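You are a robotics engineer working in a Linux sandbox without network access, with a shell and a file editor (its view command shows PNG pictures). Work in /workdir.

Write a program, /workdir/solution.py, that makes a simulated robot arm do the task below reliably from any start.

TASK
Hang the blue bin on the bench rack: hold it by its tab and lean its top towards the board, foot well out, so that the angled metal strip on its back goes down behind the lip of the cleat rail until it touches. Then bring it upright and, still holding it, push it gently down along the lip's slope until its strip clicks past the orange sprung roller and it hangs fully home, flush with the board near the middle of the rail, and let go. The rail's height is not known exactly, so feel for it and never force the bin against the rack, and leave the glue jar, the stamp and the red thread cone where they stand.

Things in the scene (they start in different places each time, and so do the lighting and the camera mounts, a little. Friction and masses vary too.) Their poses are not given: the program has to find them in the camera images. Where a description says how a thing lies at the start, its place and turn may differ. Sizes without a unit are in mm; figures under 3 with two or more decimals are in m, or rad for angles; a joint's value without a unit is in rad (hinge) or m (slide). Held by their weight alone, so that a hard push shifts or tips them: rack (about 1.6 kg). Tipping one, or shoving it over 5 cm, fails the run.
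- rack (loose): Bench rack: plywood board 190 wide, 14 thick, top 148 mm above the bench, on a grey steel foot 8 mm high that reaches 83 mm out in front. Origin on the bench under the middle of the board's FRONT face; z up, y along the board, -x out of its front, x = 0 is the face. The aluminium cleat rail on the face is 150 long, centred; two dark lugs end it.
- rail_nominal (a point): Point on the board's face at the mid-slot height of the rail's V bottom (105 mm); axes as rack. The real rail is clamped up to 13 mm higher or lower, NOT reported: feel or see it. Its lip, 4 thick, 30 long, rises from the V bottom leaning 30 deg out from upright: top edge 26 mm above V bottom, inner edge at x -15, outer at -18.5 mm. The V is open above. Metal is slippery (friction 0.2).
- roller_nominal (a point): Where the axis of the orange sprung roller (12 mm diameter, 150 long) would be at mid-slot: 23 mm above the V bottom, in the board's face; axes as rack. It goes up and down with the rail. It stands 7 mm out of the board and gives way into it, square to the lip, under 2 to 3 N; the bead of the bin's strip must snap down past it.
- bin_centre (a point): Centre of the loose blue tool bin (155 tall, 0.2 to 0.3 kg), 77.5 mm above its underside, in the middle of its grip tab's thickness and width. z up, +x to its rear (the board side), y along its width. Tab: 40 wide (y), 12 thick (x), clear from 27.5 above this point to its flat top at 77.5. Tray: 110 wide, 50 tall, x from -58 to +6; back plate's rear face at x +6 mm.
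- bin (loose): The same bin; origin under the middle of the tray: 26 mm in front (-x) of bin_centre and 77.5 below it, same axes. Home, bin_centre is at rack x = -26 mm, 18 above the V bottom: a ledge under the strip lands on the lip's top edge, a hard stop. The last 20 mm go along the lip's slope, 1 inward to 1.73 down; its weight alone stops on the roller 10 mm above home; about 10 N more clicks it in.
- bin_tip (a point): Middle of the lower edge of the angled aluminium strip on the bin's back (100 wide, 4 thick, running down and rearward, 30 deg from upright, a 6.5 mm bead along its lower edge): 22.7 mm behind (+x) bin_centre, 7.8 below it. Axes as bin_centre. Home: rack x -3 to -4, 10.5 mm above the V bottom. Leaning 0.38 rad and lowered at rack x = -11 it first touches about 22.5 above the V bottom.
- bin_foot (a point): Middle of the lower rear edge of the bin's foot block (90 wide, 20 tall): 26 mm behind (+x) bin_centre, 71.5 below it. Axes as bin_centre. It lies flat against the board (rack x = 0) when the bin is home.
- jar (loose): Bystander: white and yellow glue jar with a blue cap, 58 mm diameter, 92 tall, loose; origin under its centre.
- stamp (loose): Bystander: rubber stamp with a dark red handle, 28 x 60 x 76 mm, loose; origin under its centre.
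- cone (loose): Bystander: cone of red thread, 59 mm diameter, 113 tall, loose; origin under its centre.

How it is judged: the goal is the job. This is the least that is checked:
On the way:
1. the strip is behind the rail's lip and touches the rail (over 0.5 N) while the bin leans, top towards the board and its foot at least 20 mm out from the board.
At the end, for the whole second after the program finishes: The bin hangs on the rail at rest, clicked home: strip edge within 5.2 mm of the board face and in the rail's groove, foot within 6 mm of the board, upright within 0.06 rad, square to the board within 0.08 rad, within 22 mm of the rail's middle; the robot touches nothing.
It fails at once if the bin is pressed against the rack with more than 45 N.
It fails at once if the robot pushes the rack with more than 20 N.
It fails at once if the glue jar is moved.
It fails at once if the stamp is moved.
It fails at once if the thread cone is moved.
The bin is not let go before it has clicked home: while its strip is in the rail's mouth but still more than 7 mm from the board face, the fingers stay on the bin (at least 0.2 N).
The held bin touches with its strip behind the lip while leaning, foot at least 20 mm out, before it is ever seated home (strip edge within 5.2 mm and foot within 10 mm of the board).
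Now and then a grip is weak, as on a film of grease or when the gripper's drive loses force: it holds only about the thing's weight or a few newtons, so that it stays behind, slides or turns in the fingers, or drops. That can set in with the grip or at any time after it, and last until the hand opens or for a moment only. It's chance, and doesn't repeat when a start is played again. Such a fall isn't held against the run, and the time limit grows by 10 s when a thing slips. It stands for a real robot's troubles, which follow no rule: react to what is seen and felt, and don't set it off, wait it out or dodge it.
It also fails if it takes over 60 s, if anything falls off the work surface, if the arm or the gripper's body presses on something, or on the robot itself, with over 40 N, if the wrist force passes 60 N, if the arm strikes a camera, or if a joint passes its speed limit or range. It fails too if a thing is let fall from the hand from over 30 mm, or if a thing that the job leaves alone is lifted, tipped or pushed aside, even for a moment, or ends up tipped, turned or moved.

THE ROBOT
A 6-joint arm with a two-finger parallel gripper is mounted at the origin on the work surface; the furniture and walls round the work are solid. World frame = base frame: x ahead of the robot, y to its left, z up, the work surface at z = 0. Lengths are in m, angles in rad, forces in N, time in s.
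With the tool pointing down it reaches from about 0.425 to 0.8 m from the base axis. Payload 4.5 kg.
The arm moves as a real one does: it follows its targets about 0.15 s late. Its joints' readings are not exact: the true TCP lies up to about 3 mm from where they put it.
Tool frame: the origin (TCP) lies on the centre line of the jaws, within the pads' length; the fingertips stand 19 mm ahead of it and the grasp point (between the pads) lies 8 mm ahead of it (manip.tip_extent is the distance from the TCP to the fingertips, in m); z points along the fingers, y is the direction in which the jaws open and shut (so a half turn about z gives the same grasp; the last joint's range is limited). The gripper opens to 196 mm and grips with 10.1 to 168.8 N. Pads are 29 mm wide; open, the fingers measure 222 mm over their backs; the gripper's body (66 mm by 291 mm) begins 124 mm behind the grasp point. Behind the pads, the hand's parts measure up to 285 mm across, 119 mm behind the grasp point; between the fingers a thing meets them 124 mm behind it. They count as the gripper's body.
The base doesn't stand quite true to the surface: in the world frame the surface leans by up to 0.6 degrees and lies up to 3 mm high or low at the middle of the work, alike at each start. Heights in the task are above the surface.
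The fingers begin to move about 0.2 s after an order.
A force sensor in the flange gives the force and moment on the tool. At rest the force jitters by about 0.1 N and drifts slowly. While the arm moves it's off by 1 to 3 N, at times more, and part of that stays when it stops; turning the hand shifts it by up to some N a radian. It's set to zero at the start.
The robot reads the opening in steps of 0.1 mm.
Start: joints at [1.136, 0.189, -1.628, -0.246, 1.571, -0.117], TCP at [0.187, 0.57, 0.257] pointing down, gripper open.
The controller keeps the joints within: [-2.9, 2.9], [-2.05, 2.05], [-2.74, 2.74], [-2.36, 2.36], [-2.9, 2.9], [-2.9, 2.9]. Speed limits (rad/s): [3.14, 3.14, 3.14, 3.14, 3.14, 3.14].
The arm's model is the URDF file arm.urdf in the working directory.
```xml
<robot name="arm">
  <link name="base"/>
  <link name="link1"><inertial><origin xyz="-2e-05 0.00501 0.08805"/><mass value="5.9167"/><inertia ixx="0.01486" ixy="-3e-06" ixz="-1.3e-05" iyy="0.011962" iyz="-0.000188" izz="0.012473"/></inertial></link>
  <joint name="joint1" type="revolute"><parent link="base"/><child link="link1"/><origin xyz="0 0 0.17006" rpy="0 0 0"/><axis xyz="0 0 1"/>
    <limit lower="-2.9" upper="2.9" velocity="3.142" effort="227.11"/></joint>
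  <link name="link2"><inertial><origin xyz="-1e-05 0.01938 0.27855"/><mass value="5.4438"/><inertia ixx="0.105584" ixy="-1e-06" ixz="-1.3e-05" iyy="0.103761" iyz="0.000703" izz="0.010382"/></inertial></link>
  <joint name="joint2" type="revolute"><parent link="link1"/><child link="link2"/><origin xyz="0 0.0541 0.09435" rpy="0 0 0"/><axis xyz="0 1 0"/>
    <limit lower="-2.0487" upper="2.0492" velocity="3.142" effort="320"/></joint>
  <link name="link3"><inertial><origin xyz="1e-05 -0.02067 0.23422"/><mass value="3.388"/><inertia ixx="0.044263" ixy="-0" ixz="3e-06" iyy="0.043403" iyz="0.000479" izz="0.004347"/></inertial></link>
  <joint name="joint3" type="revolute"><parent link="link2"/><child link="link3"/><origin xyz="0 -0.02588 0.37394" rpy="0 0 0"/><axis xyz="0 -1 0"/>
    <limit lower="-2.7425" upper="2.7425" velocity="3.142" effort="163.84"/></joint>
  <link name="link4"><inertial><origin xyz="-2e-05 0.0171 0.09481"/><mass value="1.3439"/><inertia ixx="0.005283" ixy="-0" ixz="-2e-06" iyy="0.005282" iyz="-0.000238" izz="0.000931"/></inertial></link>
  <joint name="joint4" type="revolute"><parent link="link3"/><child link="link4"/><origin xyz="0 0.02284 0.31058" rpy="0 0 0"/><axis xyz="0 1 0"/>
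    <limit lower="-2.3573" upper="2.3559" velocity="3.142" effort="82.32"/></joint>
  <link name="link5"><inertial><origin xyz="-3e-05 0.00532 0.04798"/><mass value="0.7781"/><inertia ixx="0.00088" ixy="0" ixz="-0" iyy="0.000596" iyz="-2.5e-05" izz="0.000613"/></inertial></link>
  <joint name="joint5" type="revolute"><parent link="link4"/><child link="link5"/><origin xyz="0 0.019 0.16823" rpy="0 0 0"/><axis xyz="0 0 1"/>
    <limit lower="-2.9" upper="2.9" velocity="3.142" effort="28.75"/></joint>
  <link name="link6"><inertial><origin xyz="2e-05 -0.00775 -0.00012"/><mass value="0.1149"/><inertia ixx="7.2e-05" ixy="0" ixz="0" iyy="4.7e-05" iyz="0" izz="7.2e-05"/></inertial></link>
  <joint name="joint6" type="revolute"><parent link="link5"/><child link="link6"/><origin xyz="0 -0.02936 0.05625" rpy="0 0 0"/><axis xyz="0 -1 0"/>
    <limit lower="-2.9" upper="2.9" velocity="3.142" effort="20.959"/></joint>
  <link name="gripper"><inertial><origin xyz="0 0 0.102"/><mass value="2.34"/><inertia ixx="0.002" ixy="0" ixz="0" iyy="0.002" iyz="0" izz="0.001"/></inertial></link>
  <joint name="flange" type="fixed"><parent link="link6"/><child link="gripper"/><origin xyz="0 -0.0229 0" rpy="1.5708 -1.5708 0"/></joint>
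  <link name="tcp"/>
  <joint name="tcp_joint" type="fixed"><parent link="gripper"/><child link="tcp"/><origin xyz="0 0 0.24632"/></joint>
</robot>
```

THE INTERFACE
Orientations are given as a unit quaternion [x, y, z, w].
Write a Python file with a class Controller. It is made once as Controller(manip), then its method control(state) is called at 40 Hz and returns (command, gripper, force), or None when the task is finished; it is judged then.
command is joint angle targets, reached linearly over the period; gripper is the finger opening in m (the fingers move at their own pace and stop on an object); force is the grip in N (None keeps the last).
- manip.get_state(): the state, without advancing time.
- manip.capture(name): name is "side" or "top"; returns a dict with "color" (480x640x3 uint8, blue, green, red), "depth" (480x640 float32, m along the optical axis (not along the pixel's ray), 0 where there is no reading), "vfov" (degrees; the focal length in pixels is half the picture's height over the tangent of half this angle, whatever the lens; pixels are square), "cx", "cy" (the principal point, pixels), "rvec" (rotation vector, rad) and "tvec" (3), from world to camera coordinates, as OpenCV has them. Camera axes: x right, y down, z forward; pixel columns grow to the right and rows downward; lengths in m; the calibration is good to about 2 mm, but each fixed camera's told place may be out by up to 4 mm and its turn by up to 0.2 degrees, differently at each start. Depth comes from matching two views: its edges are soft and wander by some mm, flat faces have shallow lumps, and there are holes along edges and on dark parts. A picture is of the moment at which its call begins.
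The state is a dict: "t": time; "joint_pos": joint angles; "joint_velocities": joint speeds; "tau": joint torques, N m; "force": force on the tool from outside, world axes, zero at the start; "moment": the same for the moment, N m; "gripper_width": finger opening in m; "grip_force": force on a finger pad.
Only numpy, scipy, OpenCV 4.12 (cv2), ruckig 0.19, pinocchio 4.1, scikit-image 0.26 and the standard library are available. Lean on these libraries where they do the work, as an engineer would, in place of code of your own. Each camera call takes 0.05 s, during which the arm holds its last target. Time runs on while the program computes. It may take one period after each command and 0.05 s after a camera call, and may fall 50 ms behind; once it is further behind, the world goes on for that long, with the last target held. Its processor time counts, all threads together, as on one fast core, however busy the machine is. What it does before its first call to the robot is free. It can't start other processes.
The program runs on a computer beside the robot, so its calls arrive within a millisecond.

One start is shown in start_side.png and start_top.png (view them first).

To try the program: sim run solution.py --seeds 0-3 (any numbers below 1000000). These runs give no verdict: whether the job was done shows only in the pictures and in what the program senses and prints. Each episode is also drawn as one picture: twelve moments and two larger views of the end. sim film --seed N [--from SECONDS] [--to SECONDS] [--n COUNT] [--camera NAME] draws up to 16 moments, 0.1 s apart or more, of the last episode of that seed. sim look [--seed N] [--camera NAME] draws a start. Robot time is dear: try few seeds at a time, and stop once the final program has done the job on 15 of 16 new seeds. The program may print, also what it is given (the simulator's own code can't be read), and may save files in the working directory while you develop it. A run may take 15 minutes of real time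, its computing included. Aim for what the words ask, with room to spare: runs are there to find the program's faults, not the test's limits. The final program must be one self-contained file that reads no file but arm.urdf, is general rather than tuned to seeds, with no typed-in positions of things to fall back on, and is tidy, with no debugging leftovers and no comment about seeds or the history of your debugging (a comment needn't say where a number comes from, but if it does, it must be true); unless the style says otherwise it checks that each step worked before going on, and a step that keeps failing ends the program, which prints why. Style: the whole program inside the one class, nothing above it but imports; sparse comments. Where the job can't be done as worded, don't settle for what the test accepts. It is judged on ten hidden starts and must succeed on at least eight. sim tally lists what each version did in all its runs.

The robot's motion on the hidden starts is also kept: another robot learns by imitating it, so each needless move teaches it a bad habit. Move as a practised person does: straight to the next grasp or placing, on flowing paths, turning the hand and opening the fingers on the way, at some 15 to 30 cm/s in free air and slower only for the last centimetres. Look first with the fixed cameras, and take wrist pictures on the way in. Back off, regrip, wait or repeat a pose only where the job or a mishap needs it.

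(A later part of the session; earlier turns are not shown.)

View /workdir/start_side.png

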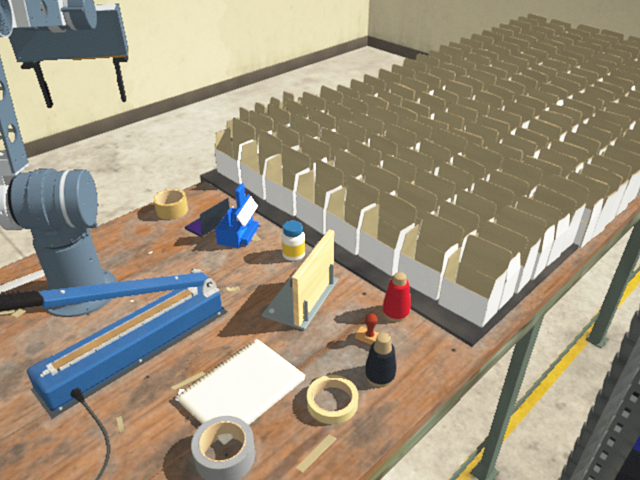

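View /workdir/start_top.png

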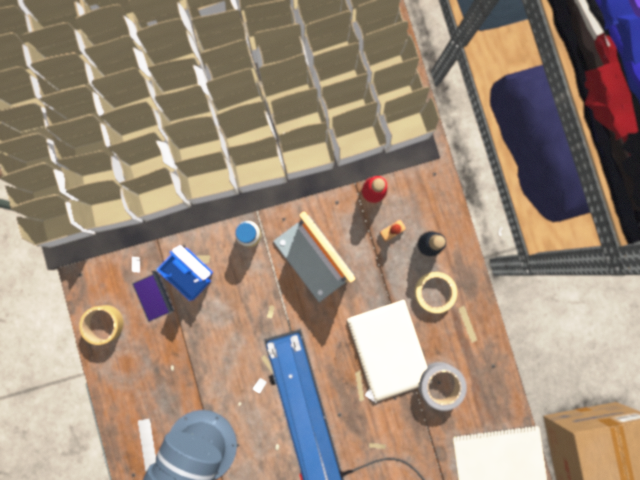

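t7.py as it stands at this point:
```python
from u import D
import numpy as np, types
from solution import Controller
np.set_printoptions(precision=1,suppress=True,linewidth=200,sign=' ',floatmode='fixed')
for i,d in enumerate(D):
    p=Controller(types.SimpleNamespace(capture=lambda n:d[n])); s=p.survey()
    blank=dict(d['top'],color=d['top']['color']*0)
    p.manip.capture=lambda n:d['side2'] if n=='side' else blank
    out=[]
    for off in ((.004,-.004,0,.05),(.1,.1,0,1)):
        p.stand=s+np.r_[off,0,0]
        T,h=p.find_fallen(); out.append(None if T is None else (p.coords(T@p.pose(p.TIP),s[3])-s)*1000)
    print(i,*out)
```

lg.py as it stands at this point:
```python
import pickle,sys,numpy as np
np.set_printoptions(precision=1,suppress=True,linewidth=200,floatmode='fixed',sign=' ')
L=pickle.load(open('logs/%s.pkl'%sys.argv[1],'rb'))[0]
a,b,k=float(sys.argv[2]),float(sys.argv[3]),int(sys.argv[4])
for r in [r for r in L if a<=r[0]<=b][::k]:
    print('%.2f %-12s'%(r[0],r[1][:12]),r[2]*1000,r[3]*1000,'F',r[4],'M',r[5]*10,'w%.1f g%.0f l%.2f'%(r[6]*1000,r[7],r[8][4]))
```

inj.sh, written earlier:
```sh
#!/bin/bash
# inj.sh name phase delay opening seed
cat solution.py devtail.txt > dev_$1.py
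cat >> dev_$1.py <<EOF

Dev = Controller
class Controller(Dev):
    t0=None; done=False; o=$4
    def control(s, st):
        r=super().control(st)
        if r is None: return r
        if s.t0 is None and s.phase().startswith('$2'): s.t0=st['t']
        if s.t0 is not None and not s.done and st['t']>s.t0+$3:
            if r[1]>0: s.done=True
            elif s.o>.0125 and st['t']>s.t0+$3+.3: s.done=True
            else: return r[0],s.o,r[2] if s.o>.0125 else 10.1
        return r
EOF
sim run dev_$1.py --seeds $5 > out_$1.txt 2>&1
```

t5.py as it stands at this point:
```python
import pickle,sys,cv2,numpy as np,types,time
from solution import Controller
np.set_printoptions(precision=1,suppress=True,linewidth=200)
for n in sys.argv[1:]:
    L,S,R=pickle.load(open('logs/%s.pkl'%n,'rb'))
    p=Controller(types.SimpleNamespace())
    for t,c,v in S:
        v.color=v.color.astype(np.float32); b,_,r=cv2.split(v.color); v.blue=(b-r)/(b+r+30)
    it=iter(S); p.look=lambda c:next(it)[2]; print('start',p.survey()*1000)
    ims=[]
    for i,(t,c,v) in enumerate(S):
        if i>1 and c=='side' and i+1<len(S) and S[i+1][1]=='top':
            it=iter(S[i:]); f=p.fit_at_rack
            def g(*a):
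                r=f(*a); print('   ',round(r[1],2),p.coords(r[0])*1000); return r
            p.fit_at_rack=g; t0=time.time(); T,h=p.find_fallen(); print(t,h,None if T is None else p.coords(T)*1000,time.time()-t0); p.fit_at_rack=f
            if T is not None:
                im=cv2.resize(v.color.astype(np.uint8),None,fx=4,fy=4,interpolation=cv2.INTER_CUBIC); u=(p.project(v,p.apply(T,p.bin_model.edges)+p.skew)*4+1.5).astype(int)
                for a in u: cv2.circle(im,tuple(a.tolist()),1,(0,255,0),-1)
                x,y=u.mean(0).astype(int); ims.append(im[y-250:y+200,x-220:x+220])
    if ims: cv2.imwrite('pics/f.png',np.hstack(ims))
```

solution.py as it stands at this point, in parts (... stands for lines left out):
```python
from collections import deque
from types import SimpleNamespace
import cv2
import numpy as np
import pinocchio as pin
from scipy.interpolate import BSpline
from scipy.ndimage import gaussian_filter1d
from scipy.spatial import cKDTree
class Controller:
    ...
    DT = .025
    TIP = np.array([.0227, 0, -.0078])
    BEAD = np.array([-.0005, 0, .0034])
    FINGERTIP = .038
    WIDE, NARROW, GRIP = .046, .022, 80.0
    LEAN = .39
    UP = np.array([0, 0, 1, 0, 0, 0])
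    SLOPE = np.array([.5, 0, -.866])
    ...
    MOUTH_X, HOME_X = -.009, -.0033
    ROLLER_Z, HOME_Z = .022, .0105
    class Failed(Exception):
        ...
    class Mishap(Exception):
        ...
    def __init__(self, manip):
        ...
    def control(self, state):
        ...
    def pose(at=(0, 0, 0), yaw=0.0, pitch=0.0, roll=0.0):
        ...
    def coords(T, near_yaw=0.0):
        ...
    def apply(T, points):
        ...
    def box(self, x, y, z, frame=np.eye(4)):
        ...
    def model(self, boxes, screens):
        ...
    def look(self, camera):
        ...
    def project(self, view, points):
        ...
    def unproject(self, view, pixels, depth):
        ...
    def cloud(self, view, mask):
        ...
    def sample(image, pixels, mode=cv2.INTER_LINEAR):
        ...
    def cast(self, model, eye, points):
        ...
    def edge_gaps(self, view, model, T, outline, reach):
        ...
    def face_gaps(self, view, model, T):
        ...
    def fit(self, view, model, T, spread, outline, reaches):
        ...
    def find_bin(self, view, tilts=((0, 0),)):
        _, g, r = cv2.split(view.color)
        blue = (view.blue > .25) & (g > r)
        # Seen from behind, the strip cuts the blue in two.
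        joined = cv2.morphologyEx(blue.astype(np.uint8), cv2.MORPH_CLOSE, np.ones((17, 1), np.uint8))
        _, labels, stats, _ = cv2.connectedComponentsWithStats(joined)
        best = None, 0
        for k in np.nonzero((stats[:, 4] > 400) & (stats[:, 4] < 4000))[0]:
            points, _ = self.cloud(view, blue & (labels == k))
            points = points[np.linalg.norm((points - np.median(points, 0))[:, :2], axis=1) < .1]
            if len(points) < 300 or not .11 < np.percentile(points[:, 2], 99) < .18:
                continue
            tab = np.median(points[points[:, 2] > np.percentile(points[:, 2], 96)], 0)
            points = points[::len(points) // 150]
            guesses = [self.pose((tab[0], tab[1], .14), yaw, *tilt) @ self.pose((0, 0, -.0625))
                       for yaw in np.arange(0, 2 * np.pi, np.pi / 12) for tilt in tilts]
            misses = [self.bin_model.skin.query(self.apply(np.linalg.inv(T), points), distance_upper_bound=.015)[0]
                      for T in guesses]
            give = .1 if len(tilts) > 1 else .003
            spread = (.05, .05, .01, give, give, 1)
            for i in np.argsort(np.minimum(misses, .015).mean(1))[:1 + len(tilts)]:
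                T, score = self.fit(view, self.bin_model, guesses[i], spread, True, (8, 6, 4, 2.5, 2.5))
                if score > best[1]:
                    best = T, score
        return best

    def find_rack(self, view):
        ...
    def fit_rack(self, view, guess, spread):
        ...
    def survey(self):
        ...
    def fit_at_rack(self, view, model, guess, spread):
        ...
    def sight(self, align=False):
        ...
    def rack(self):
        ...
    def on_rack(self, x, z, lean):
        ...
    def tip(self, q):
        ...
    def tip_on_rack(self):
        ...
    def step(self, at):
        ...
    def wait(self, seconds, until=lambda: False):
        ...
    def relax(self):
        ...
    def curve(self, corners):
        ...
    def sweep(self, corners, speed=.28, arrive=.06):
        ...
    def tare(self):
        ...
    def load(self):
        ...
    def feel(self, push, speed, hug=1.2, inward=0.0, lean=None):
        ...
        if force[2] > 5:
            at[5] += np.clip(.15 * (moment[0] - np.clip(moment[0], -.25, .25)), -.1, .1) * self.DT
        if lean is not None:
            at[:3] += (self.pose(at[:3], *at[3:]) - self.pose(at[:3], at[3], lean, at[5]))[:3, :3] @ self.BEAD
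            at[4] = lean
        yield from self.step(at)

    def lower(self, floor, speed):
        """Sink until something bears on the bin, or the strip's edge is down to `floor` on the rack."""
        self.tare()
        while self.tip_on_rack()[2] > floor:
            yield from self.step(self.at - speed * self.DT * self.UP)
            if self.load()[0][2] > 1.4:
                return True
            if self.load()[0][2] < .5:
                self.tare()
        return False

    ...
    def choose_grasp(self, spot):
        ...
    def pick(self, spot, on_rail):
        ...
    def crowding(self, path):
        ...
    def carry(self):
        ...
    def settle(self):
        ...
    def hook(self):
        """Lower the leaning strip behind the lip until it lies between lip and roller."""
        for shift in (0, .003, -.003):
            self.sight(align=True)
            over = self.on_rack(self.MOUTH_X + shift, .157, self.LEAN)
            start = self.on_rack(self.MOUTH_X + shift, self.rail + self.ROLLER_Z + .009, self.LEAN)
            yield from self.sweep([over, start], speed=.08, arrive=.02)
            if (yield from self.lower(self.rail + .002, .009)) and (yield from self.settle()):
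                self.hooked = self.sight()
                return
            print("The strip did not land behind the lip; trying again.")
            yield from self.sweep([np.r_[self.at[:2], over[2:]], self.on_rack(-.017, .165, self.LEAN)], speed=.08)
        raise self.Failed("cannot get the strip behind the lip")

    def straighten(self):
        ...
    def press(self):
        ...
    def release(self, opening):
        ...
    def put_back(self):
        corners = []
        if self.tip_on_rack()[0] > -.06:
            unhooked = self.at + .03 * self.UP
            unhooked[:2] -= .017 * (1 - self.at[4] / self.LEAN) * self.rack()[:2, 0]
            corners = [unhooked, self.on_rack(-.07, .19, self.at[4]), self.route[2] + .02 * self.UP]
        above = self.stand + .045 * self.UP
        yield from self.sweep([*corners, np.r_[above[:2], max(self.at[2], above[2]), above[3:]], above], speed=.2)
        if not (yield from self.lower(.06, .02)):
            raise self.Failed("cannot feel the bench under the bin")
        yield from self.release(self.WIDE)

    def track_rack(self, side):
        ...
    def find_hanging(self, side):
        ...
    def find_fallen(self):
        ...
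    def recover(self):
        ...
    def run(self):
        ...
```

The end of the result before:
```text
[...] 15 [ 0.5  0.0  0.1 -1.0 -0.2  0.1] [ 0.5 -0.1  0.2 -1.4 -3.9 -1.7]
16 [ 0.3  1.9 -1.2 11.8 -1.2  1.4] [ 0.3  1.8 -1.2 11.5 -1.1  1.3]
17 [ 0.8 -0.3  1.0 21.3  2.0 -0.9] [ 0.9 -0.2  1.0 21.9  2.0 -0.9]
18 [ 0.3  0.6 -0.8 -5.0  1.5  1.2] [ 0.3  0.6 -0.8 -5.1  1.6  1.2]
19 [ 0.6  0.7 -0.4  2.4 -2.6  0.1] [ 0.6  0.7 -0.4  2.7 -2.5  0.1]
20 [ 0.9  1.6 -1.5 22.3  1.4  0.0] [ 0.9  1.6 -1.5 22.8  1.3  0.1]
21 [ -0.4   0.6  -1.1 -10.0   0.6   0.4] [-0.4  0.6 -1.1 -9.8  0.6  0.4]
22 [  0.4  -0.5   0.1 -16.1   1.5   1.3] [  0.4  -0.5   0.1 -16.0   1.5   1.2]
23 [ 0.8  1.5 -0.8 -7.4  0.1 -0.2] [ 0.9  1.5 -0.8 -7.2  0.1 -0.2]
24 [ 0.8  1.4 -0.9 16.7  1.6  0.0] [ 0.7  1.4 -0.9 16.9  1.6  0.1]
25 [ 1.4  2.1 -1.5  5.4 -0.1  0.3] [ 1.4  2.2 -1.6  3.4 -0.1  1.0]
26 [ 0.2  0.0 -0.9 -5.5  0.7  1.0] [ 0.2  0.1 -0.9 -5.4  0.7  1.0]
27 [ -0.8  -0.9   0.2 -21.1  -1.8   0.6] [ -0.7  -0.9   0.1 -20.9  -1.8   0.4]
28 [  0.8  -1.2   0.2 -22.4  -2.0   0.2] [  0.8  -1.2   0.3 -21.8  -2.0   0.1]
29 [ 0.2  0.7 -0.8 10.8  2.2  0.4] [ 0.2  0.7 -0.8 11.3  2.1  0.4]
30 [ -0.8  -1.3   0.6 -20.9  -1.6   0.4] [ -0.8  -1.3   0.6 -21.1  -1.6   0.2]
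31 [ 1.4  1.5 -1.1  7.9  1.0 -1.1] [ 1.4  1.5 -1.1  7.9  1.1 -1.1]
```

```bash
cd /workdir; python3 - <<'E'
s=open('solution.py').read()
a='''        # Seen from behind, the strip cuts the blue in two.
        joined = cv2.morphologyEx(blue.astype(np.uint8), cv2.MORPH_CLOSE, np.ones((17, 1), np.uint8))
'''
b='''        # Seen aslant from behind, the strip cuts the blue in two.
        bridge = np.ones((1 + 2 * int(10 * np.hypot(*view.T[2, :2])), 1), np.uint8)
        joined = cv2.morphologyEx(blue.astype(np.uint8), cv2.MORPH_CLOSE, bridge)
'''
assert a in s; open('solution.py','w').write(s.replace(a,b))
E
python3 t7.py | grep -c None; python3 t6.py | diff - before.txt | wc -l; ./inj.sh a carry 0.15 .014 212; cat out_a.txt; sim run solution.py --seeds 300-307 | grep -v drawn
```

```text
0
0
seed 212: ran (17.91 s, 0.08 s of it while the program computed)
  peaks (forces smoothed over 0.04 s; joint_speed as a share of its limit): {'wrist_N': 16.3, 'joint_speed': 0.55}
  printed:
    logs/b1be8e.pkl
    Mishap: the tab slid out of the fingers
      hanging 0.07 [-17.5  10.2 126.8  -0.    1.4   0. ] rail 98
      see 9.5 [95] slip [ 0.1 -3.8  0.2] kin [-20.7   0.5 165.1] seen [-21.9   0.6 161.5] z-rail 63.9 roll 0.000
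      see 12.4 [75, 76, 75, 74, 73, 62] slip [-0.  0. -0.] kin [-10.9   0.  118.9] seen [-10.2   0.3 118.6] z-rail 21.0 roll 0.000
      see 15.5 [98] slip [-0.  0. -0.] kin [ -0.5  -0.  106.9] seen [ -1.9   1.  107.3] z-rail 9.8 roll 0.003
      hanging 0.95 [ -1.4   1.4 106.3   1.    1.4   0.4] rail 98
    The bin hangs; its strip is seen 1.4 mm from the board and 1.4 mm off the middle.
    0.0 pick, 4.7 carry, 5.4 recover, 5.9 pick, 7.4 carry, 9.5 hook, 12.4 straighten, 13.8 press, 15.5 release, 16.6  | min grip 0.0
seed 212 drawn, picture: /workdir/pics/film_73_212.png
1 run
seed 300: ran (14.46 s, 0.11 s of it while the program computed)
  peaks (forces smoothed over 0.04 s; joint_speed as a share of its limit): {'wrist_N': 17.39, 'joint_speed': 0.43}
  printed:
    The bin hangs; its strip is seen 5.1 mm from the board and 0.8 mm off the middle.
seed 301: ran (14.58 s, 0.11 s of it while the program computed)
  peaks (forces smoothed over 0.04 s; joint_speed as a share of its limit): {'wrist_N': 16.74, 'joint_speed': 0.37}
  printed:
    The bin hangs; its strip is seen 0.6 mm from the board and 0.7 mm off the middle.
seed 302: ran (14.71 s, 0.08 s of it while the program computed)
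  peaks (forces smoothed over 0.04 s; joint_speed as a share of its limit): {'wrist_N': 17.15, 'joint_speed': 0.44}
  printed:
    The bin hangs; its strip is seen 3.2 mm from the board and 0.0 mm off the middle.
seed 303: ran (15.81 s, 0.11 s of it while the program computed)
  peaks (forces smoothed over 0.04 s; joint_speed as a share of its limit): {'wrist_N': 14.71, 'joint_speed': 0.37}
  printed:
    The bin hangs; its strip is seen 2.9 mm from the board and 3.2 mm off the middle.
seed 304: ran (15.19 s, 0.07 s of it while the program computed)
  peaks (forces smoothed over 0.04 s; joint_speed as a share of its limit): {'wrist_N': 15.03, 'joint_speed': 0.37}
  printed:
    The bin hangs; its strip is seen 3.2 mm from the board and 1.8 mm off the middle.
seed 305: ran (14.72 s, 0.12 s of it while the program computed)
  peaks (forces smoothed over 0.04 s; joint_speed as a share of its limit): {'wrist_N': 12.1, 'joint_speed': 0.39}
  printed:
    The bin hangs; its strip is seen 2.3 mm from the board and 0.9 mm off the middle.
seed 306: ran (15.09 s, 0.12 s of it while the program computed)
  peaks (forces smoothed over 0.04 s; joint_speed as a share of its limit): {'wrist_N': 21.28, 'joint_speed': 0.42}
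  printed:
    The bin hangs; its strip is seen 3.2 mm from the board and 0.0 mm off the middle.
seed 307: ran (14.7 s, 0.1 s of it while the program computed)
  peaks (forces smoothed over 0.04 s; joint_speed as a share of its limit): {'wrist_N': 15.05, 'joint_speed': 0.61}
  printed:
    The bin hangs; its strip is seen 1.8 mm from the board and 0.4 mm off the middle.
8 run
```

```bash
cd /workdir; sim run solution.py --seeds 308-315 | grep -v drawn; python3 - <<'E'
import cv2,glob,numpy as np
ims=[]
for s in range(300,316):
    im=cv2.imread(sorted(glob.glob('pics/film_*_%d.png'%s))[-1])
    first=cv2.resize(im[:225,:300],(600,450),interpolation=cv2.INTER_CUBIC); last=im[675:1125,600:]
    f=lambda a:cv2.resize(a[165:355,230:420],None,fx=1.3,fy=1.3,interpolation=cv2.INTER_CUBIC)
    t=np.hstack([f(first),f(last)]); cv2.putText(t,str(s),(4,18),0,.6,(0,255,255),2); ims.append(t)
cv2.imwrite('pics/f.png',np.vstack([np.hstack(ims[i:i+4]) for i in range(0,16,4)]))
E
sim film --seed 307 --from 4 --to 14 --n 16; sim tally solution.py
```

View /workdir/pics/f.png

```text
seed 308: ran (16.48 s, 0.11 s of it while the program computed)
  peaks (forces smoothed over 0.04 s; joint_speed as a share of its limit): {'wrist_N': 12.06, 'joint_speed': 0.46}
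  printed:
    The bin hangs; its strip is seen 2.4 mm from the board and 1.3 mm off the middle.
seed 309: ran (14.32 s, 0.12 s of it while the program computed)
  peaks (forces smoothed over 0.04 s; joint_speed as a share of its limit): {'wrist_N': 19.72, 'joint_speed': 0.44}
  printed:
    The bin hangs; its strip is seen 3.7 mm from the board and 0.0 mm off the middle.
seed 310: ran (15.21 s, 0.11 s of it while the program computed)
  peaks (forces smoothed over 0.04 s; joint_speed as a share of its limit): {'wrist_N': 13.01, 'joint_speed': 0.44}
  printed:
    The bin hangs; its strip is seen 3.3 mm from the board and 0.2 mm off the middle.
seed 311: ran (20.5 s, 0.12 s of it while the program computed)
  peaks (forces smoothed over 0.04 s; joint_speed as a share of its limit): {'wrist_N': 19.04, 'joint_speed': 0.35}
  printed:
    Mishap: the tab slid out of the fingers
    Mishap: the tab slid out of the fingers
    The bin hangs; its strip is seen 4.8 mm from the board and 1.0 mm off the middle.
seed 312: ran (14.38 s, 0.11 s of it while the program computed)
  peaks (forces smoothed over 0.04 s; joint_speed as a share of its limit): {'wrist_N': 14.33, 'joint_speed': 0.34}
  printed:
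    The bin hangs; its strip is seen 4.7 mm from the board and 0.3 mm off the middle.
seed 313: ran (15.49 s, 0.12 s of it while the program computed)
  peaks (forces smoothed over 0.04 s; joint_speed as a share of its limit): {'wrist_N': 11.87, 'joint_speed': 0.59}
  printed:
    The bin hangs; its strip is seen 2.4 mm from the board and 1.0 mm off the middle.
seed 314: ran (16.14 s, 0.12 s of it while the program computed)
  peaks (forces smoothed over 0.04 s; joint_speed as a share of its limit): {'wrist_N': 16.08, 'joint_speed': 0.39}
  printed:
    The bin hangs; its strip is seen 3.6 mm from the board and 1.0 mm off the middle.
seed 315: ran (14.05 s, 0.07 s of it while the program computed)
  peaks (forces smoothed over 0.04 s; joint_speed as a share of its limit): {'wrist_N': 14.67, 'joint_speed': 0.44}
  printed:
    The bin hangs; its strip is seen 3.3 mm from the board and 0.3 mm off the middle.
8 run
picture: /workdir/pics/part_4_307.png
versions 1-8: 24 runs
version 9, dev_a.py: 1 runs, on seeds 14; peak wrist force 14 N, highest fall 0 mm, largest shift of a thing to be left alone 0 mm
version 10, dev_b.py: 1 runs, on seeds 11; peak wrist force 16 N, highest fall 74 mm, largest shift of a thing to be left alone 0 mm
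version 11, cap.py: 24 runs, on seeds 100-123; peak wrist force 0 N, highest fall 0 mm, largest shift of a thing to be left alone 0 mm
version 12, dev_a.py: 1 runs, on seeds 15; peak wrist force 12 N, highest fall 0 mm, largest shift of a thing to be left alone 0 mm
version 13, dev_m.py: 1 runs, on seeds 16; peak wrist force 26 N, highest fall 0 mm, largest shift of a thing to be left alone 0 mm
version 14, dev_p.py: 1 runs, on seeds 17; peak wrist force 14 N, highest fall 20 mm, largest shift of a thing to be left alone 0 mm
version 15, dev_a.py: 1 runs, on seeds 3; peak wrist force 60 N, highest fall 35 mm, largest shift of a thing to be left alone 0 mm
version 16, dev_m.py: 1 runs, on seeds 16; peak wrist force 18 N, highest fall 0 mm, largest shift of a thing to be left alone 0 mm
version 17, dev_a.py: 1 runs, on seeds 3; peak wrist force 33 N, highest fall 29 mm, largest shift of a thing to be left alone 0 mm
version 18, solution.py: 16 runs, on seeds 200-215; peak wrist force 20 N, highest fall 0 mm, largest shift of a thing to be left alone 0 mm
version 19, dev_a.py: 1 runs, on seeds 212; peak wrist force 16 N, highest fall 6 mm, largest shift of a thing to be left alone 0 mm
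version 20, solution.py as it stands: 16 runs, on seeds 300-315; peak wrist force 21 N, highest fall 0 mm, largest shift of a thing to be left alone 0 mm
```

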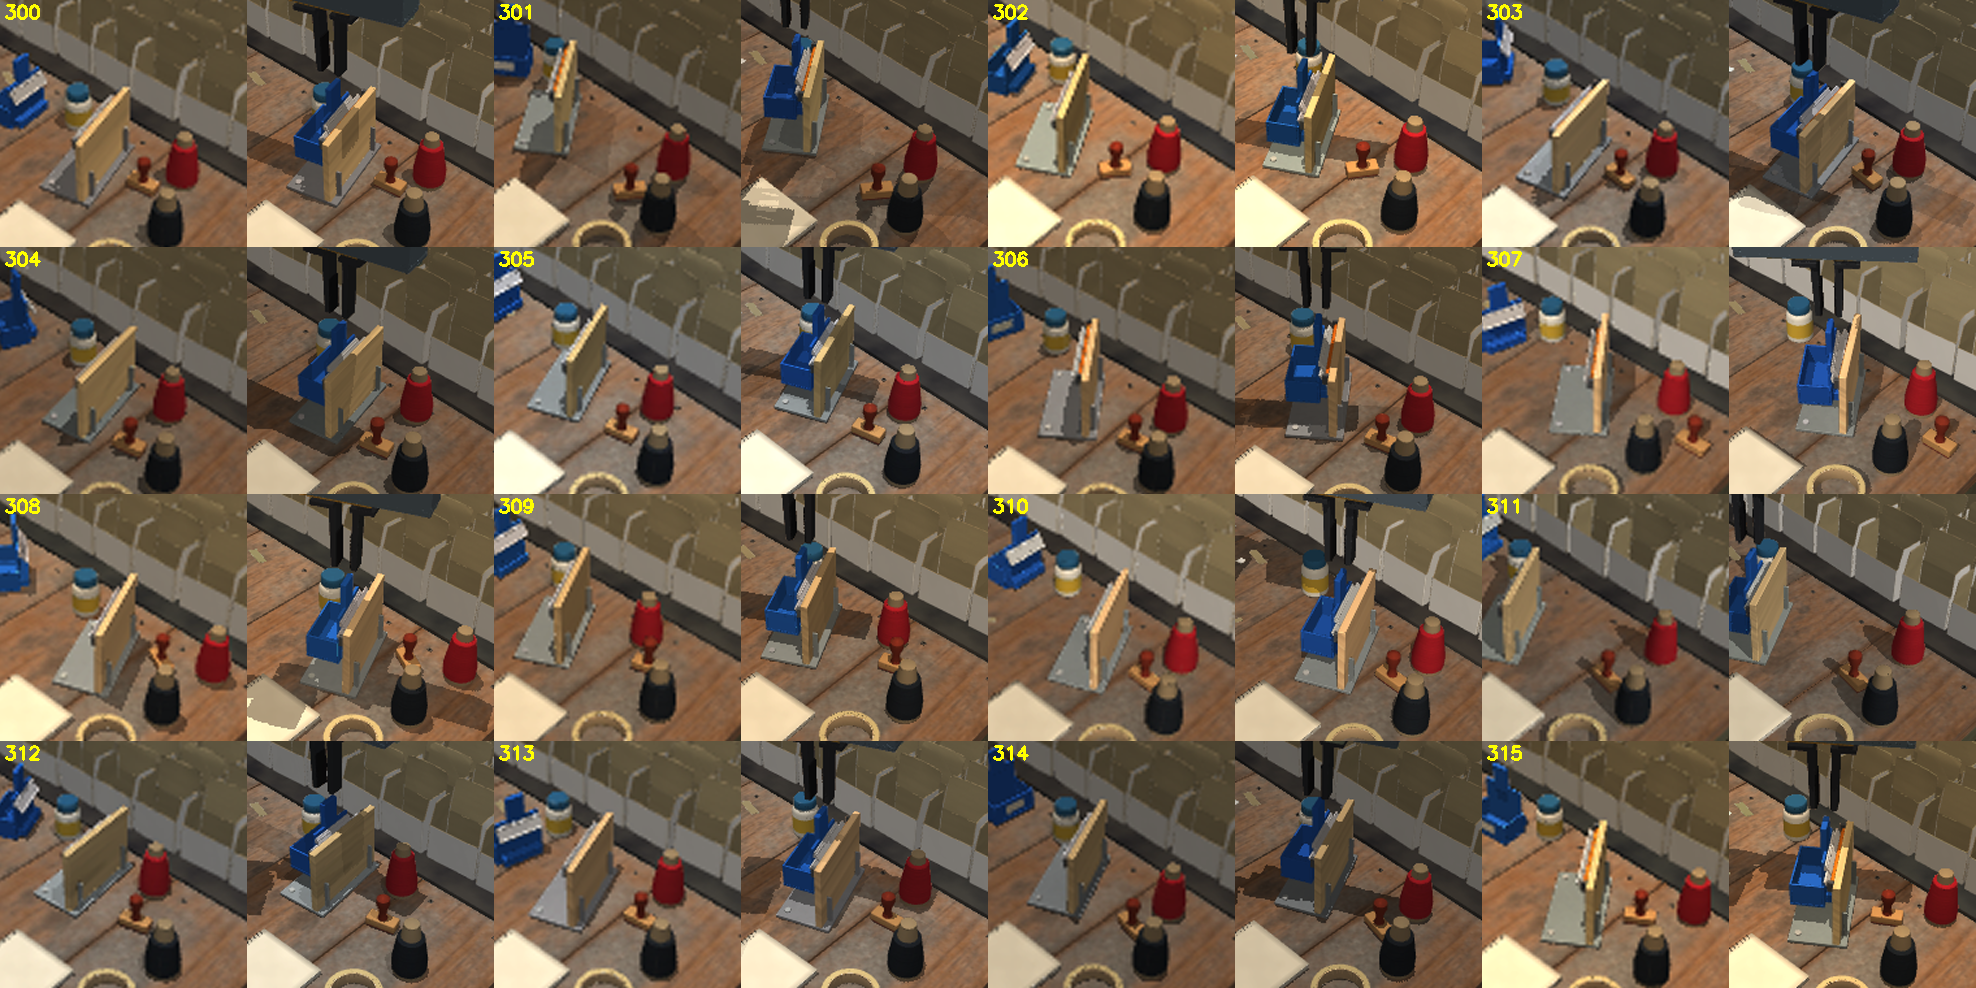

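```bash
cd /workdir; python3 lg.py b08451 7.8 9.9 2
```

```text
7.82 recover/put_ [-140.1   75.4  183.5] [-117.2   52.2  187.1] F [ 0.0  0.8 -2.0] M [ 1.8 -6.4  0.1] w11.7 g80 l0.11
7.87 recover/put_ [-146.9   82.7  182.4] [-124.2   59.4  186.3] F [ 0.9  1.5 -2.3] M [ 1.7 -5.4  0.1] w11.7 g80 l0.09
7.92 recover/put_ [-153.7   89.9  181.2] [-131.1   66.7  185.4] F [-1.0  1.1 -2.5] M [ 1.6 -4.6  0.2] w11.7 g80 l0.07
7.97 recover/put_ [-160.4   97.2  179.9] [-137.9   73.9  184.4] F [-0.4  1.1 -1.5] M [ 1.4 -3.9  0.2] w11.7 g80 l0.06
8.02 recover/put_ [-167.2  104.4  178.4] [-144.8   81.2  183.2] F [ 1.2  0.7 -1.5] M [ 1.2 -3.0  0.2] w11.7 g80 l0.05
8.07 recover/put_ [-173.9  111.7  176.9] [-151.6   88.4  182.0] F [ 0.3  0.6 -1.5] M [ 1.1 -2.4  0.1] w11.7 g80 l0.04
8.12 recover/put_ [-180.6  118.9  175.2] [-158.4   95.6  180.7] F [-0.5  0.5 -1.0] M [ 1.4 -2.3 -0.2] w11.7 g80 l0.03
8.17 recover/put_ [-187.3  126.0  173.1] [-165.2  102.8  179.2] F [ 0.3  0.6 -2.6] M [ 0.8 -1.4  0.1] w11.7 g80 l0.03
8.22 recover/put_ [-193.8  133.0  170.2] [-171.9  110.0  177.7] F [-0.5  0.1 -1.6] M [ 0.8 -1.3 -0.0] w11.7 g80 l0.02
8.27 recover/put_ [-200.0  139.7  166.3] [-178.6  117.0  175.9] F [-0.2  0.5 -1.5] M [ 0.6 -0.8  0.2] w11.7 g80 l0.02
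8.32 recover/put_ [-205.7  145.9  161.1] [-185.0  124.1  173.7] F [-0.4 -0.2 -1.3] M [ 1.0 -0.6 -0.1] w11.7 g80 l0.01
8.37 recover/put_ [-210.7  151.3  154.5] [-191.3  130.8  170.9] F [-0.1  0.3 -1.2] M [ 0.8 -0.5  0.0] w11.7 g80 l0.01
8.42 recover/put_ [-214.6  155.5  147.0] [-197.3  137.5  167.1] F [-0.2 -0.3 -2.6] M [ 1.2 -0.2 -0.1] w11.7 g80 l0.00
8.47 recover/put_ [-217.2  158.3  139.5] [-202.9  143.6  162.0] F [-1.6  0.2 -0.8] M [ 1.8  0.1 -0.2] w11.7 g80 l0.00
8.52 recover/put_ [-218.8  159.9  132.8] [-207.9  149.0  156.3] F [-1.1  1.2 -1.4] M [ 1.5  1.0  0.2] w11.7 g80 l0.00
8.57 recover/put_ [-219.6  160.8  127.1] [-211.7  153.4  149.9] F [-1.0  0.8 -1.6] M [ 2.1  0.7 -0.1] w11.7 g80 l0.00
8.62 recover/put_ [-220.0  161.2  122.5] [-214.8  156.4  143.0] F [-0.7  0.5 -2.4] M [ 1.8  0.8  0.1] w11.7 g80 l0.00
8.67 recover/put_ [-220.2  161.4  119.0] [-216.9  158.4  136.5] F [-1.2  0.0 -3.0] M [ 1.3  0.6  0.0] w11.7 g80 l0.00
8.72 recover/put_ [-220.2  161.5  116.9] [-218.3  159.6  130.7] F [-1.7  1.2 -3.1] M [ 0.9  0.2  0.1] w11.7 g80 l0.00
8.77 recover/put_ [-220.2  161.5  116.1] [-219.1  160.4  125.9] F [-0.5  0.4 -2.4] M [ 0.9  0.1  0.0] w11.7 g80 l0.00
8.82 recover/put_ [-220.2  161.5  115.9] [-219.6  160.7  122.2] F [-1.3  0.4 -2.5] M [ 0.5 -0.3  0.1] w11.7 g80 l0.00
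8.87 recover/put_ [-220.2  161.5  115.4] [-219.7  160.9  119.7] F [-0.6  0.5 -3.2] M [ 0.4 -0.4  0.2] w11.7 g80 l0.00
8.92 recover/put_ [-220.2  161.5  114.4] [-219.8  161.1  118.2] F [-0.5 -0.7 -2.6] M [ 0.3 -0.2 -0.0] w11.7 g80 l0.00
8.97 recover/put_ [-220.2  161.5  113.4] [-219.8  161.3  117.3] F [-0.1 -0.2 -2.4] M [ 0.4 -0.2  0.1] w11.7 g80 l0.00
9.02 recover/put_ [-220.2  161.5  112.4] [-219.7  161.4  116.4] F [ 0.3 -0.1 -2.0] M [ 0.3 -0.3 -0.0] w11.7 g80 l0.00
9.07 recover/put_ [-220.2  161.5  111.9] [-219.8  161.5  115.3] F [ 0.8  0.1 -1.2] M [ 0.4 -0.5 -0.0] w11.7 g80 l0.00
9.12 recover/put_ [-220.2  161.5  111.9] [-219.9  161.5  114.2] F [ 0.2 -0.0 -1.6] M [ 0.6 -0.6 -0.0] w11.7 g80 l0.00
9.17 recover/put_ [-220.2  161.5  111.9] [-220.1  161.5  113.2] F [-0.6  0.1 -1.6] M [ 0.3 -0.9  0.2] w11.7 g80 l0.00
9.22 recover/put_ [-220.2  161.5  111.9] [-220.2  161.5  112.6] F [-1.0  0.2 -2.3] M [ 0.3 -0.7  0.2] w11.7 g80 l0.00
9.27 recover/put_ [-220.2  161.5  111.9] [-220.1  161.4  112.3] F [-0.9  0.1 -1.8] M [ 0.3 -0.8  0.1] w11.7 g80 l0.00
9.32 recover/put_ [-220.2  161.5  111.9] [-220.0  161.6  112.4] F [-0.5  0.1  0.9] M [ 0.2 -0.5  0.2] w16.5 g0 l0.00
9.37 recover/put_ [-220.2  161.5  112.1] [-219.8  161.7  112.5] F [-0.7 -0.0  0.9] M [ 0.1 -0.5  0.1] w25.4 g0 l0.00
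9.42 recover/put_ [-220.2  161.5  113.3] [-219.8  161.7  112.5] F [-0.8 -0.2  0.4] M [ 0.2 -0.1  0.2] w35.7 g0 l0.00
9.47 recover/put_ [-220.2  161.5  116.3] [-219.8  161.8  112.5] F [-0.8 -0.1  0.2] M [-0.0 -0.4  0.1] w42.4 g0 l0.00
9.52 recover/put_ [-220.2  161.5  121.1] [-220.1  161.6  112.3] F [-0.5  0.0 -0.4] M [ 0.4 -0.9  0.1] w44.8 g0 l0.00
9.57 recover/put_ [-220.2  161.5  127.6] [-220.7  161.2  113.0] F [-0.4 -0.2 -1.5] M [ 0.0 -0.2  0.1] w45.5 g0 l0.00
9.62 recover/put_ [-220.2  161.5  135.8] [-221.0  161.1  115.5] F [-0.4 -0.7 -2.0] M [-0.0 -0.2 -0.0] w45.8 g0 l0.00
9.67 recover/put_ [-220.2  161.5  145.2] [-220.9  161.1  120.0] F [ 0.1 -0.5 -1.8] M [-0.1 -0.0 -0.0] w45.9 g0 l0.00
9.72 recover/put_ [-220.2  161.5  154.9] [-220.8  161.2  126.2] F [-0.4 -1.4 -1.8] M [ 0.3 -0.1 -0.2] w45.9 g0 l0.00
9.77 recover/put_ [-220.2  161.5  163.6] [-220.6  161.3  133.8] F [-0.6 -0.1 -0.8] M [ 0.3 -0.5  0.1] w46.0 g0 l0.00
9.82 recover/put_ [-220.2  161.5  170.7] [-220.4  161.4  142.5] F [ 0.6 -0.8 -0.5] M [ 0.3 -0.2 -0.2] w46.0 g0 l0.00
9.87 recover/put_ [-220.2  161.5  176.1] [-220.2  161.6  151.4] F [-0.4 -0.3  0.9] M [ 0.2 -0.5 -0.0] w46.0 g0 l0.00
```

```bash
cd /workdir; python3 - <<'E'
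s=open('solution.py').read()
def rep(a,b,n=1):
    global s
    assert s.count(a)==n,(s.count(a),a); s=s.replace(a,b)
rep("def lower(self, floor, speed):","def lower(self, floor, speed, touch):")
rep("Sink until something bears on the bin, or","Sink until `touch` bears on the bin, or")
rep("if self.load()[0][2] > 1.4:","if self.load()[0][2] > touch:")
rep("self.lower(self.rail + .002, .009)","self.lower(self.rail + .002, .009, 1.4)")
rep('''        if not (yield from self.lower(.06, .02)):
            raise self.Failed("cannot feel the bench under the bin")
''','''        yield from self.lower(self.stand[2] - self.rack()[2, 3], .015, 5)
        self.relax()
''')
open('solution.py','w').write(s)
E
cat solution.py devtail.txt > dev_p.py; cat >> dev_p.py <<'E'
Dev=Controller
class Controller(Dev):
    once=True
    def sight(s,**a):
        if s.once: s.once=False; raise s.Mishap('injected')
        return super().sight(**a)
E
sim run dev_p.py --seeds 17; sim tally | tail -1
```

```text
seed 17: ran (24.91 s, 0.11 s of it while the program computed)
  peaks (forces smoothed over 0.04 s; joint_speed as a share of its limit): {'wrist_N': 13.45, 'joint_speed': 0.52}
  printed:
    logs/997927.pkl
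    Mishap: injected
      hanging 0.09 [ -3.8   3.5 115.1   0.   -0.4   0. ] rail 99
      see 16.5 [99] slip [-1.2 -0.   0.7] kin [-20.5  -0.3 165.1] seen [-23.   -1.5 166.1] z-rail 67.2 roll 0.001
      see 19.5 [100] slip [0. 0. 0.] kin [-10.8  -0.2 120.1] seen [-10.8   0.2 118.5] z-rail 19.7 roll 0.000
      see 22.5 [99] slip [0. 0. 0.] kin [ -1.9   0.  108.4] seen [ -1.8  -0.2 108.4] z-rail 9.5 roll 0.000
      hanging 1.00 [ -3.1   0.4 106.7   0.7   0.7   0.2] rail 99
    The bin hangs; its strip is seen 3.1 mm from the board and 0.4 mm off the middle.
    0.0 pick, 4.9 carry, 6.8 recover, 13.3 pick, 14.6 carry, 16.5 hook, 19.5 straighten, 21.0 press, 22.5 release, 23.6  | min grip 68.32724332809448
seed 17 drawn, picture: /workdir/pics/film_90_17.png
1 run
The program as it stands hasn't run.
```

```bash
cd /workdir; sim run solution.py --seeds 400-407 | grep -v -e drawn -e printed; sim run solution.py --seeds 408-415 | grep -v -e drawn -e printed; python3 - <<'E'
import cv2,glob,numpy as np
ims=[]
for s in range(400,416):
    im=cv2.imread(sorted(glob.glob('pics/film_*_%d.png'%s))[-1])
    first=cv2.resize(im[:225,:300],(600,450),interpolation=cv2.INTER_CUBIC); last=im[675:1125,600:]
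    f=lambda a:cv2.resize(a[165:355,230:420],None,fx=1.3,fy=1.3,interpolation=cv2.INTER_CUBIC)
    t=np.hstack([f(first),f(last)]); cv2.putText(t,str(s),(4,18),0,.6,(0,255,255),2); ims.append(t)
cv2.imwrite('pics/f.png',np.vstack([np.hstack(ims[i:i+4]) for i in range(0,16,4)]))
E
sim tally solution.py | tail -3
```

View /workdir/pics/f.png

```text
seed 400: ran (15.55 s, 0.1 s of it while the program computed)
  peaks (forces smoothed over 0.04 s; joint_speed as a share of its limit): {'wrist_N': 13.2, 'joint_speed': 0.41}
    The bin hangs; its strip is seen 2.9 mm from the board and 0.4 mm off the middle.
seed 401: ran (14.35 s, 0.1 s of it while the program computed)
  peaks (forces smoothed over 0.04 s; joint_speed as a share of its limit): {'wrist_N': 15.53, 'joint_speed': 0.63}
    The bin hangs; its strip is seen 0.9 mm from the board and 1.3 mm off the middle.
seed 402: ran (13.55 s, 0.1 s of it while the program computed)
  peaks (forces smoothed over 0.04 s; joint_speed as a share of its limit): {'wrist_N': 13.88, 'joint_speed': 0.38}
    The bin hangs; its strip is seen 1.7 mm from the board and 1.2 mm off the middle.
seed 403: ran (14.98 s, 0.08 s of it while the program computed)
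  peaks (forces smoothed over 0.04 s; joint_speed as a share of its limit): {'wrist_N': 20.67, 'joint_speed': 0.43}
    The bin hangs; its strip is seen 3.9 mm from the board and 0.1 mm off the middle.
seed 404: ran (15.05 s, 0.07 s of it while the program computed)
  peaks (forces smoothed over 0.04 s; joint_speed as a share of its limit): {'wrist_N': 13.15, 'joint_speed': 0.45}
    The bin hangs; its strip is seen 1.9 mm from the board and 2.0 mm off the middle.
seed 405: ran (14.47 s, 0.1 s of it while the program computed)
  peaks (forces smoothed over 0.04 s; joint_speed as a share of its limit): {'wrist_N': 15.41, 'joint_speed': 0.4}
    The bin hangs; its strip is seen 3.2 mm from the board and 0.2 mm off the middle.
seed 406: ran (16.89 s, 0.12 s of it while the program computed)
  peaks (forces smoothed over 0.04 s; joint_speed as a share of its limit): {'wrist_N': 17.72, 'joint_speed': 0.4}
    Mishap: the tab slid out of the fingers
    The bin hangs; its strip is seen 4.0 mm from the board and 0.8 mm off the middle.
seed 407: ran (14.53 s, 0.11 s of it while the program computed)
  peaks (forces smoothed over 0.04 s; joint_speed as a share of its limit): {'wrist_N': 15.49, 'joint_speed': 0.39}
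    The bin hangs; its strip is seen 1.7 mm from the board and 1.2 mm off the middle.
8 run
seed 408: ran (14.92 s, 0.12 s of it while the program computed)
  peaks (forces smoothed over 0.04 s; joint_speed as a share of its limit): {'wrist_N': 13.64, 'joint_speed': 0.38}
    The bin hangs; its strip is seen 3.2 mm from the board and 0.6 mm off the middle.
seed 409: ran (15.2 s, 0.1 s of it while the program computed)
  peaks (forces smoothed over 0.04 s; joint_speed as a share of its limit): {'wrist_N': 15.25, 'joint_speed': 0.56}
    The bin hangs; its strip is seen 2.5 mm from the board and 0.5 mm off the middle.
seed 410: ran (14.42 s, 0.14 s of it while the program computed)
  peaks (forces smoothed over 0.04 s; joint_speed as a share of its limit): {'wrist_N': 19.62, 'joint_speed': 0.35}
    The bin hangs; its strip is seen 3.7 mm from the board and 0.6 mm off the middle.
seed 411: ran (16.0 s, 0.07 s of it while the program computed)
  peaks (forces smoothed over 0.04 s; joint_speed as a share of its limit): {'wrist_N': 17.18, 'joint_speed': 0.41}
    The bin hangs; its strip is seen 1.1 mm from the board and 1.1 mm off the middle.
seed 412: ran (15.14 s, 0.12 s of it while the program computed)
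  peaks (forces smoothed over 0.04 s; joint_speed as a share of its limit): {'wrist_N': 16.43, 'joint_speed': 0.58}
    The bin hangs; its strip is seen 3.0 mm from the board and 0.4 mm off the middle.
seed 413: ran (14.62 s, 0.1 s of it while the program computed)
  peaks (forces smoothed over 0.04 s; joint_speed as a share of its limit): {'wrist_N': 14.49, 'joint_speed': 0.32}
    The bin hangs; its strip is seen 3.9 mm from the board and 1.0 mm off the middle.
seed 414: ran (15.82 s, 0.12 s of it while the program computed)
  peaks (forces smoothed over 0.04 s; joint_speed as a share of its limit): {'wrist_N': 15.87, 'joint_speed': 0.39}
    The bin hangs; its strip is seen 2.2 mm from the board and 0.6 mm off the middle.
seed 415: ran (14.69 s, 0.12 s of it while the program computed)
  peaks (forces smoothed over 0.04 s; joint_speed as a share of its limit): {'wrist_N': 15.75, 'joint_speed': 0.43}
    The bin hangs; its strip is seen 2.4 mm from the board and 0.8 mm off the middle.
8 run
version 20, solution.py: 16 runs, on seeds 300-315; peak wrist force 21 N, highest fall 0 mm, largest shift of a thing to be left alone 0 mm
version 21, dev_p.py: 1 runs, on seeds 17; peak wrist force 13 N, highest fall 0 mm, largest shift of a thing to be left alone 0 mm
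version 22, solution.py as it stands: 16 runs, on seeds 400-415; peak wrist force 21 N, highest fall 0 mm, largest shift of a thing to be left alone 0 mm
```

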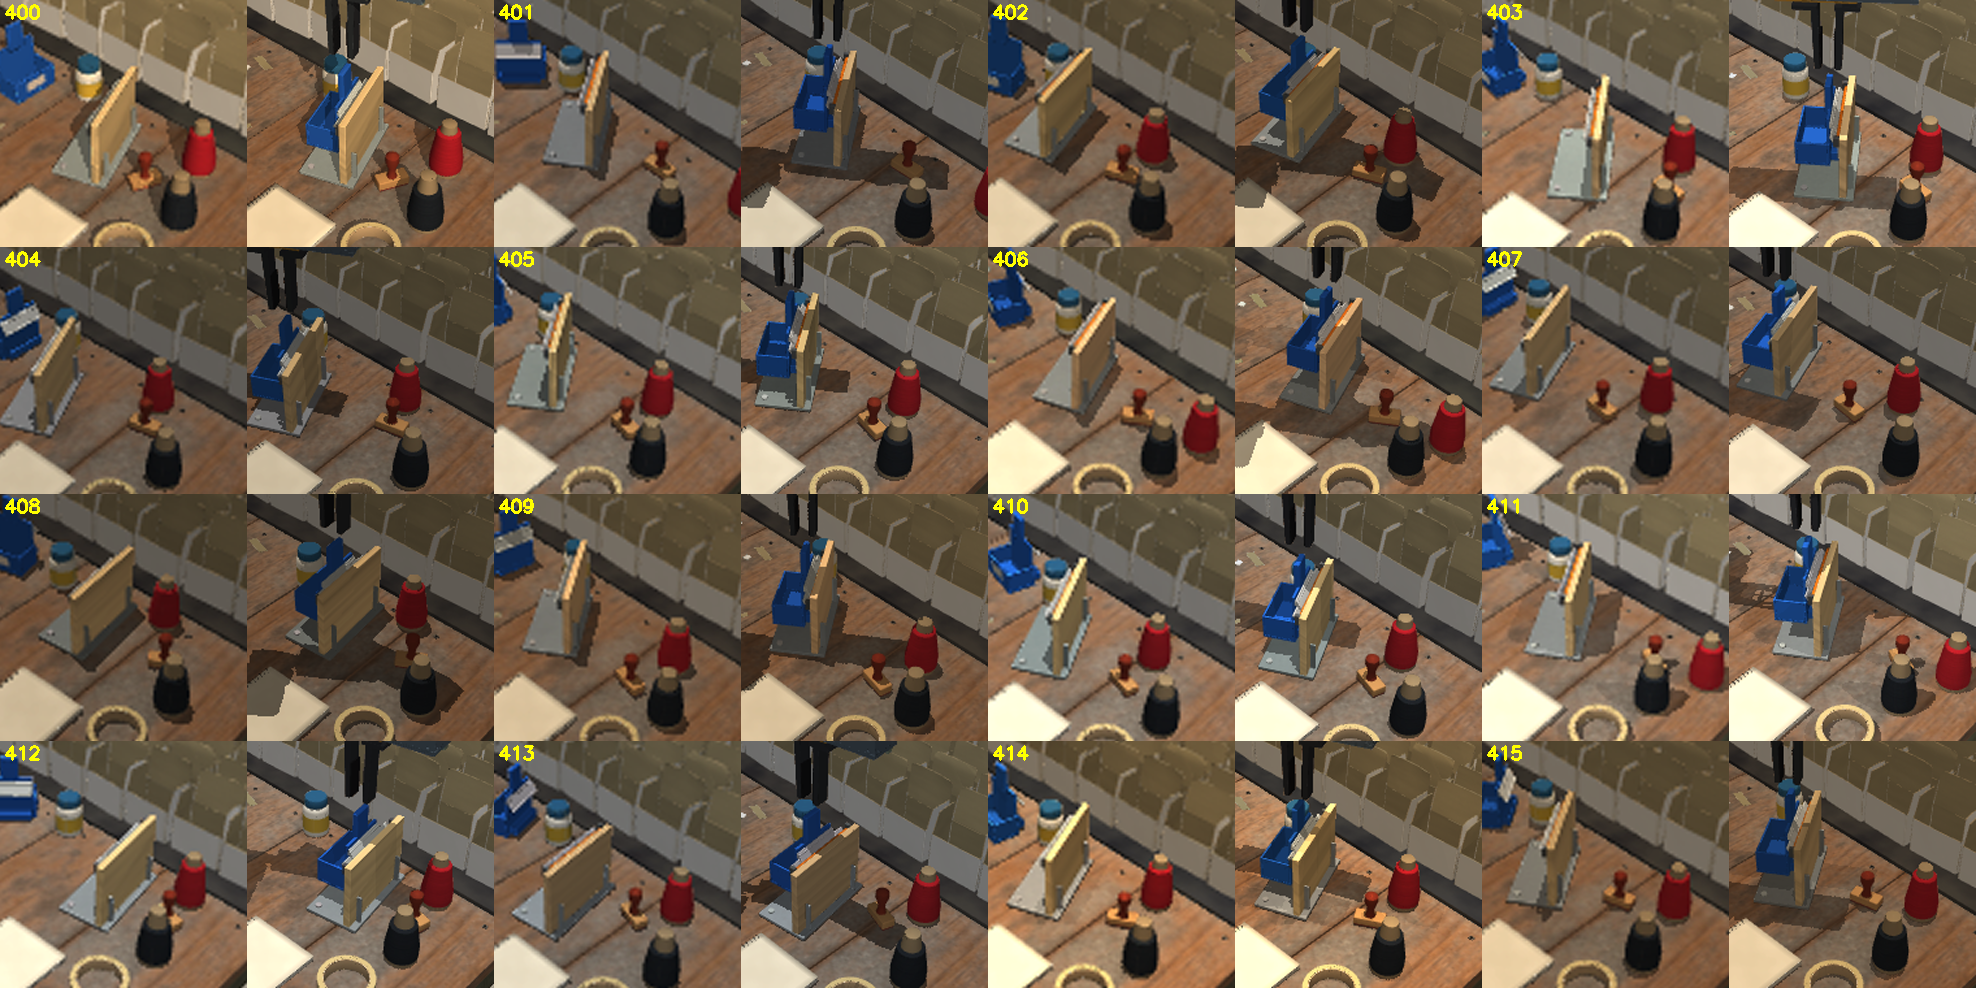

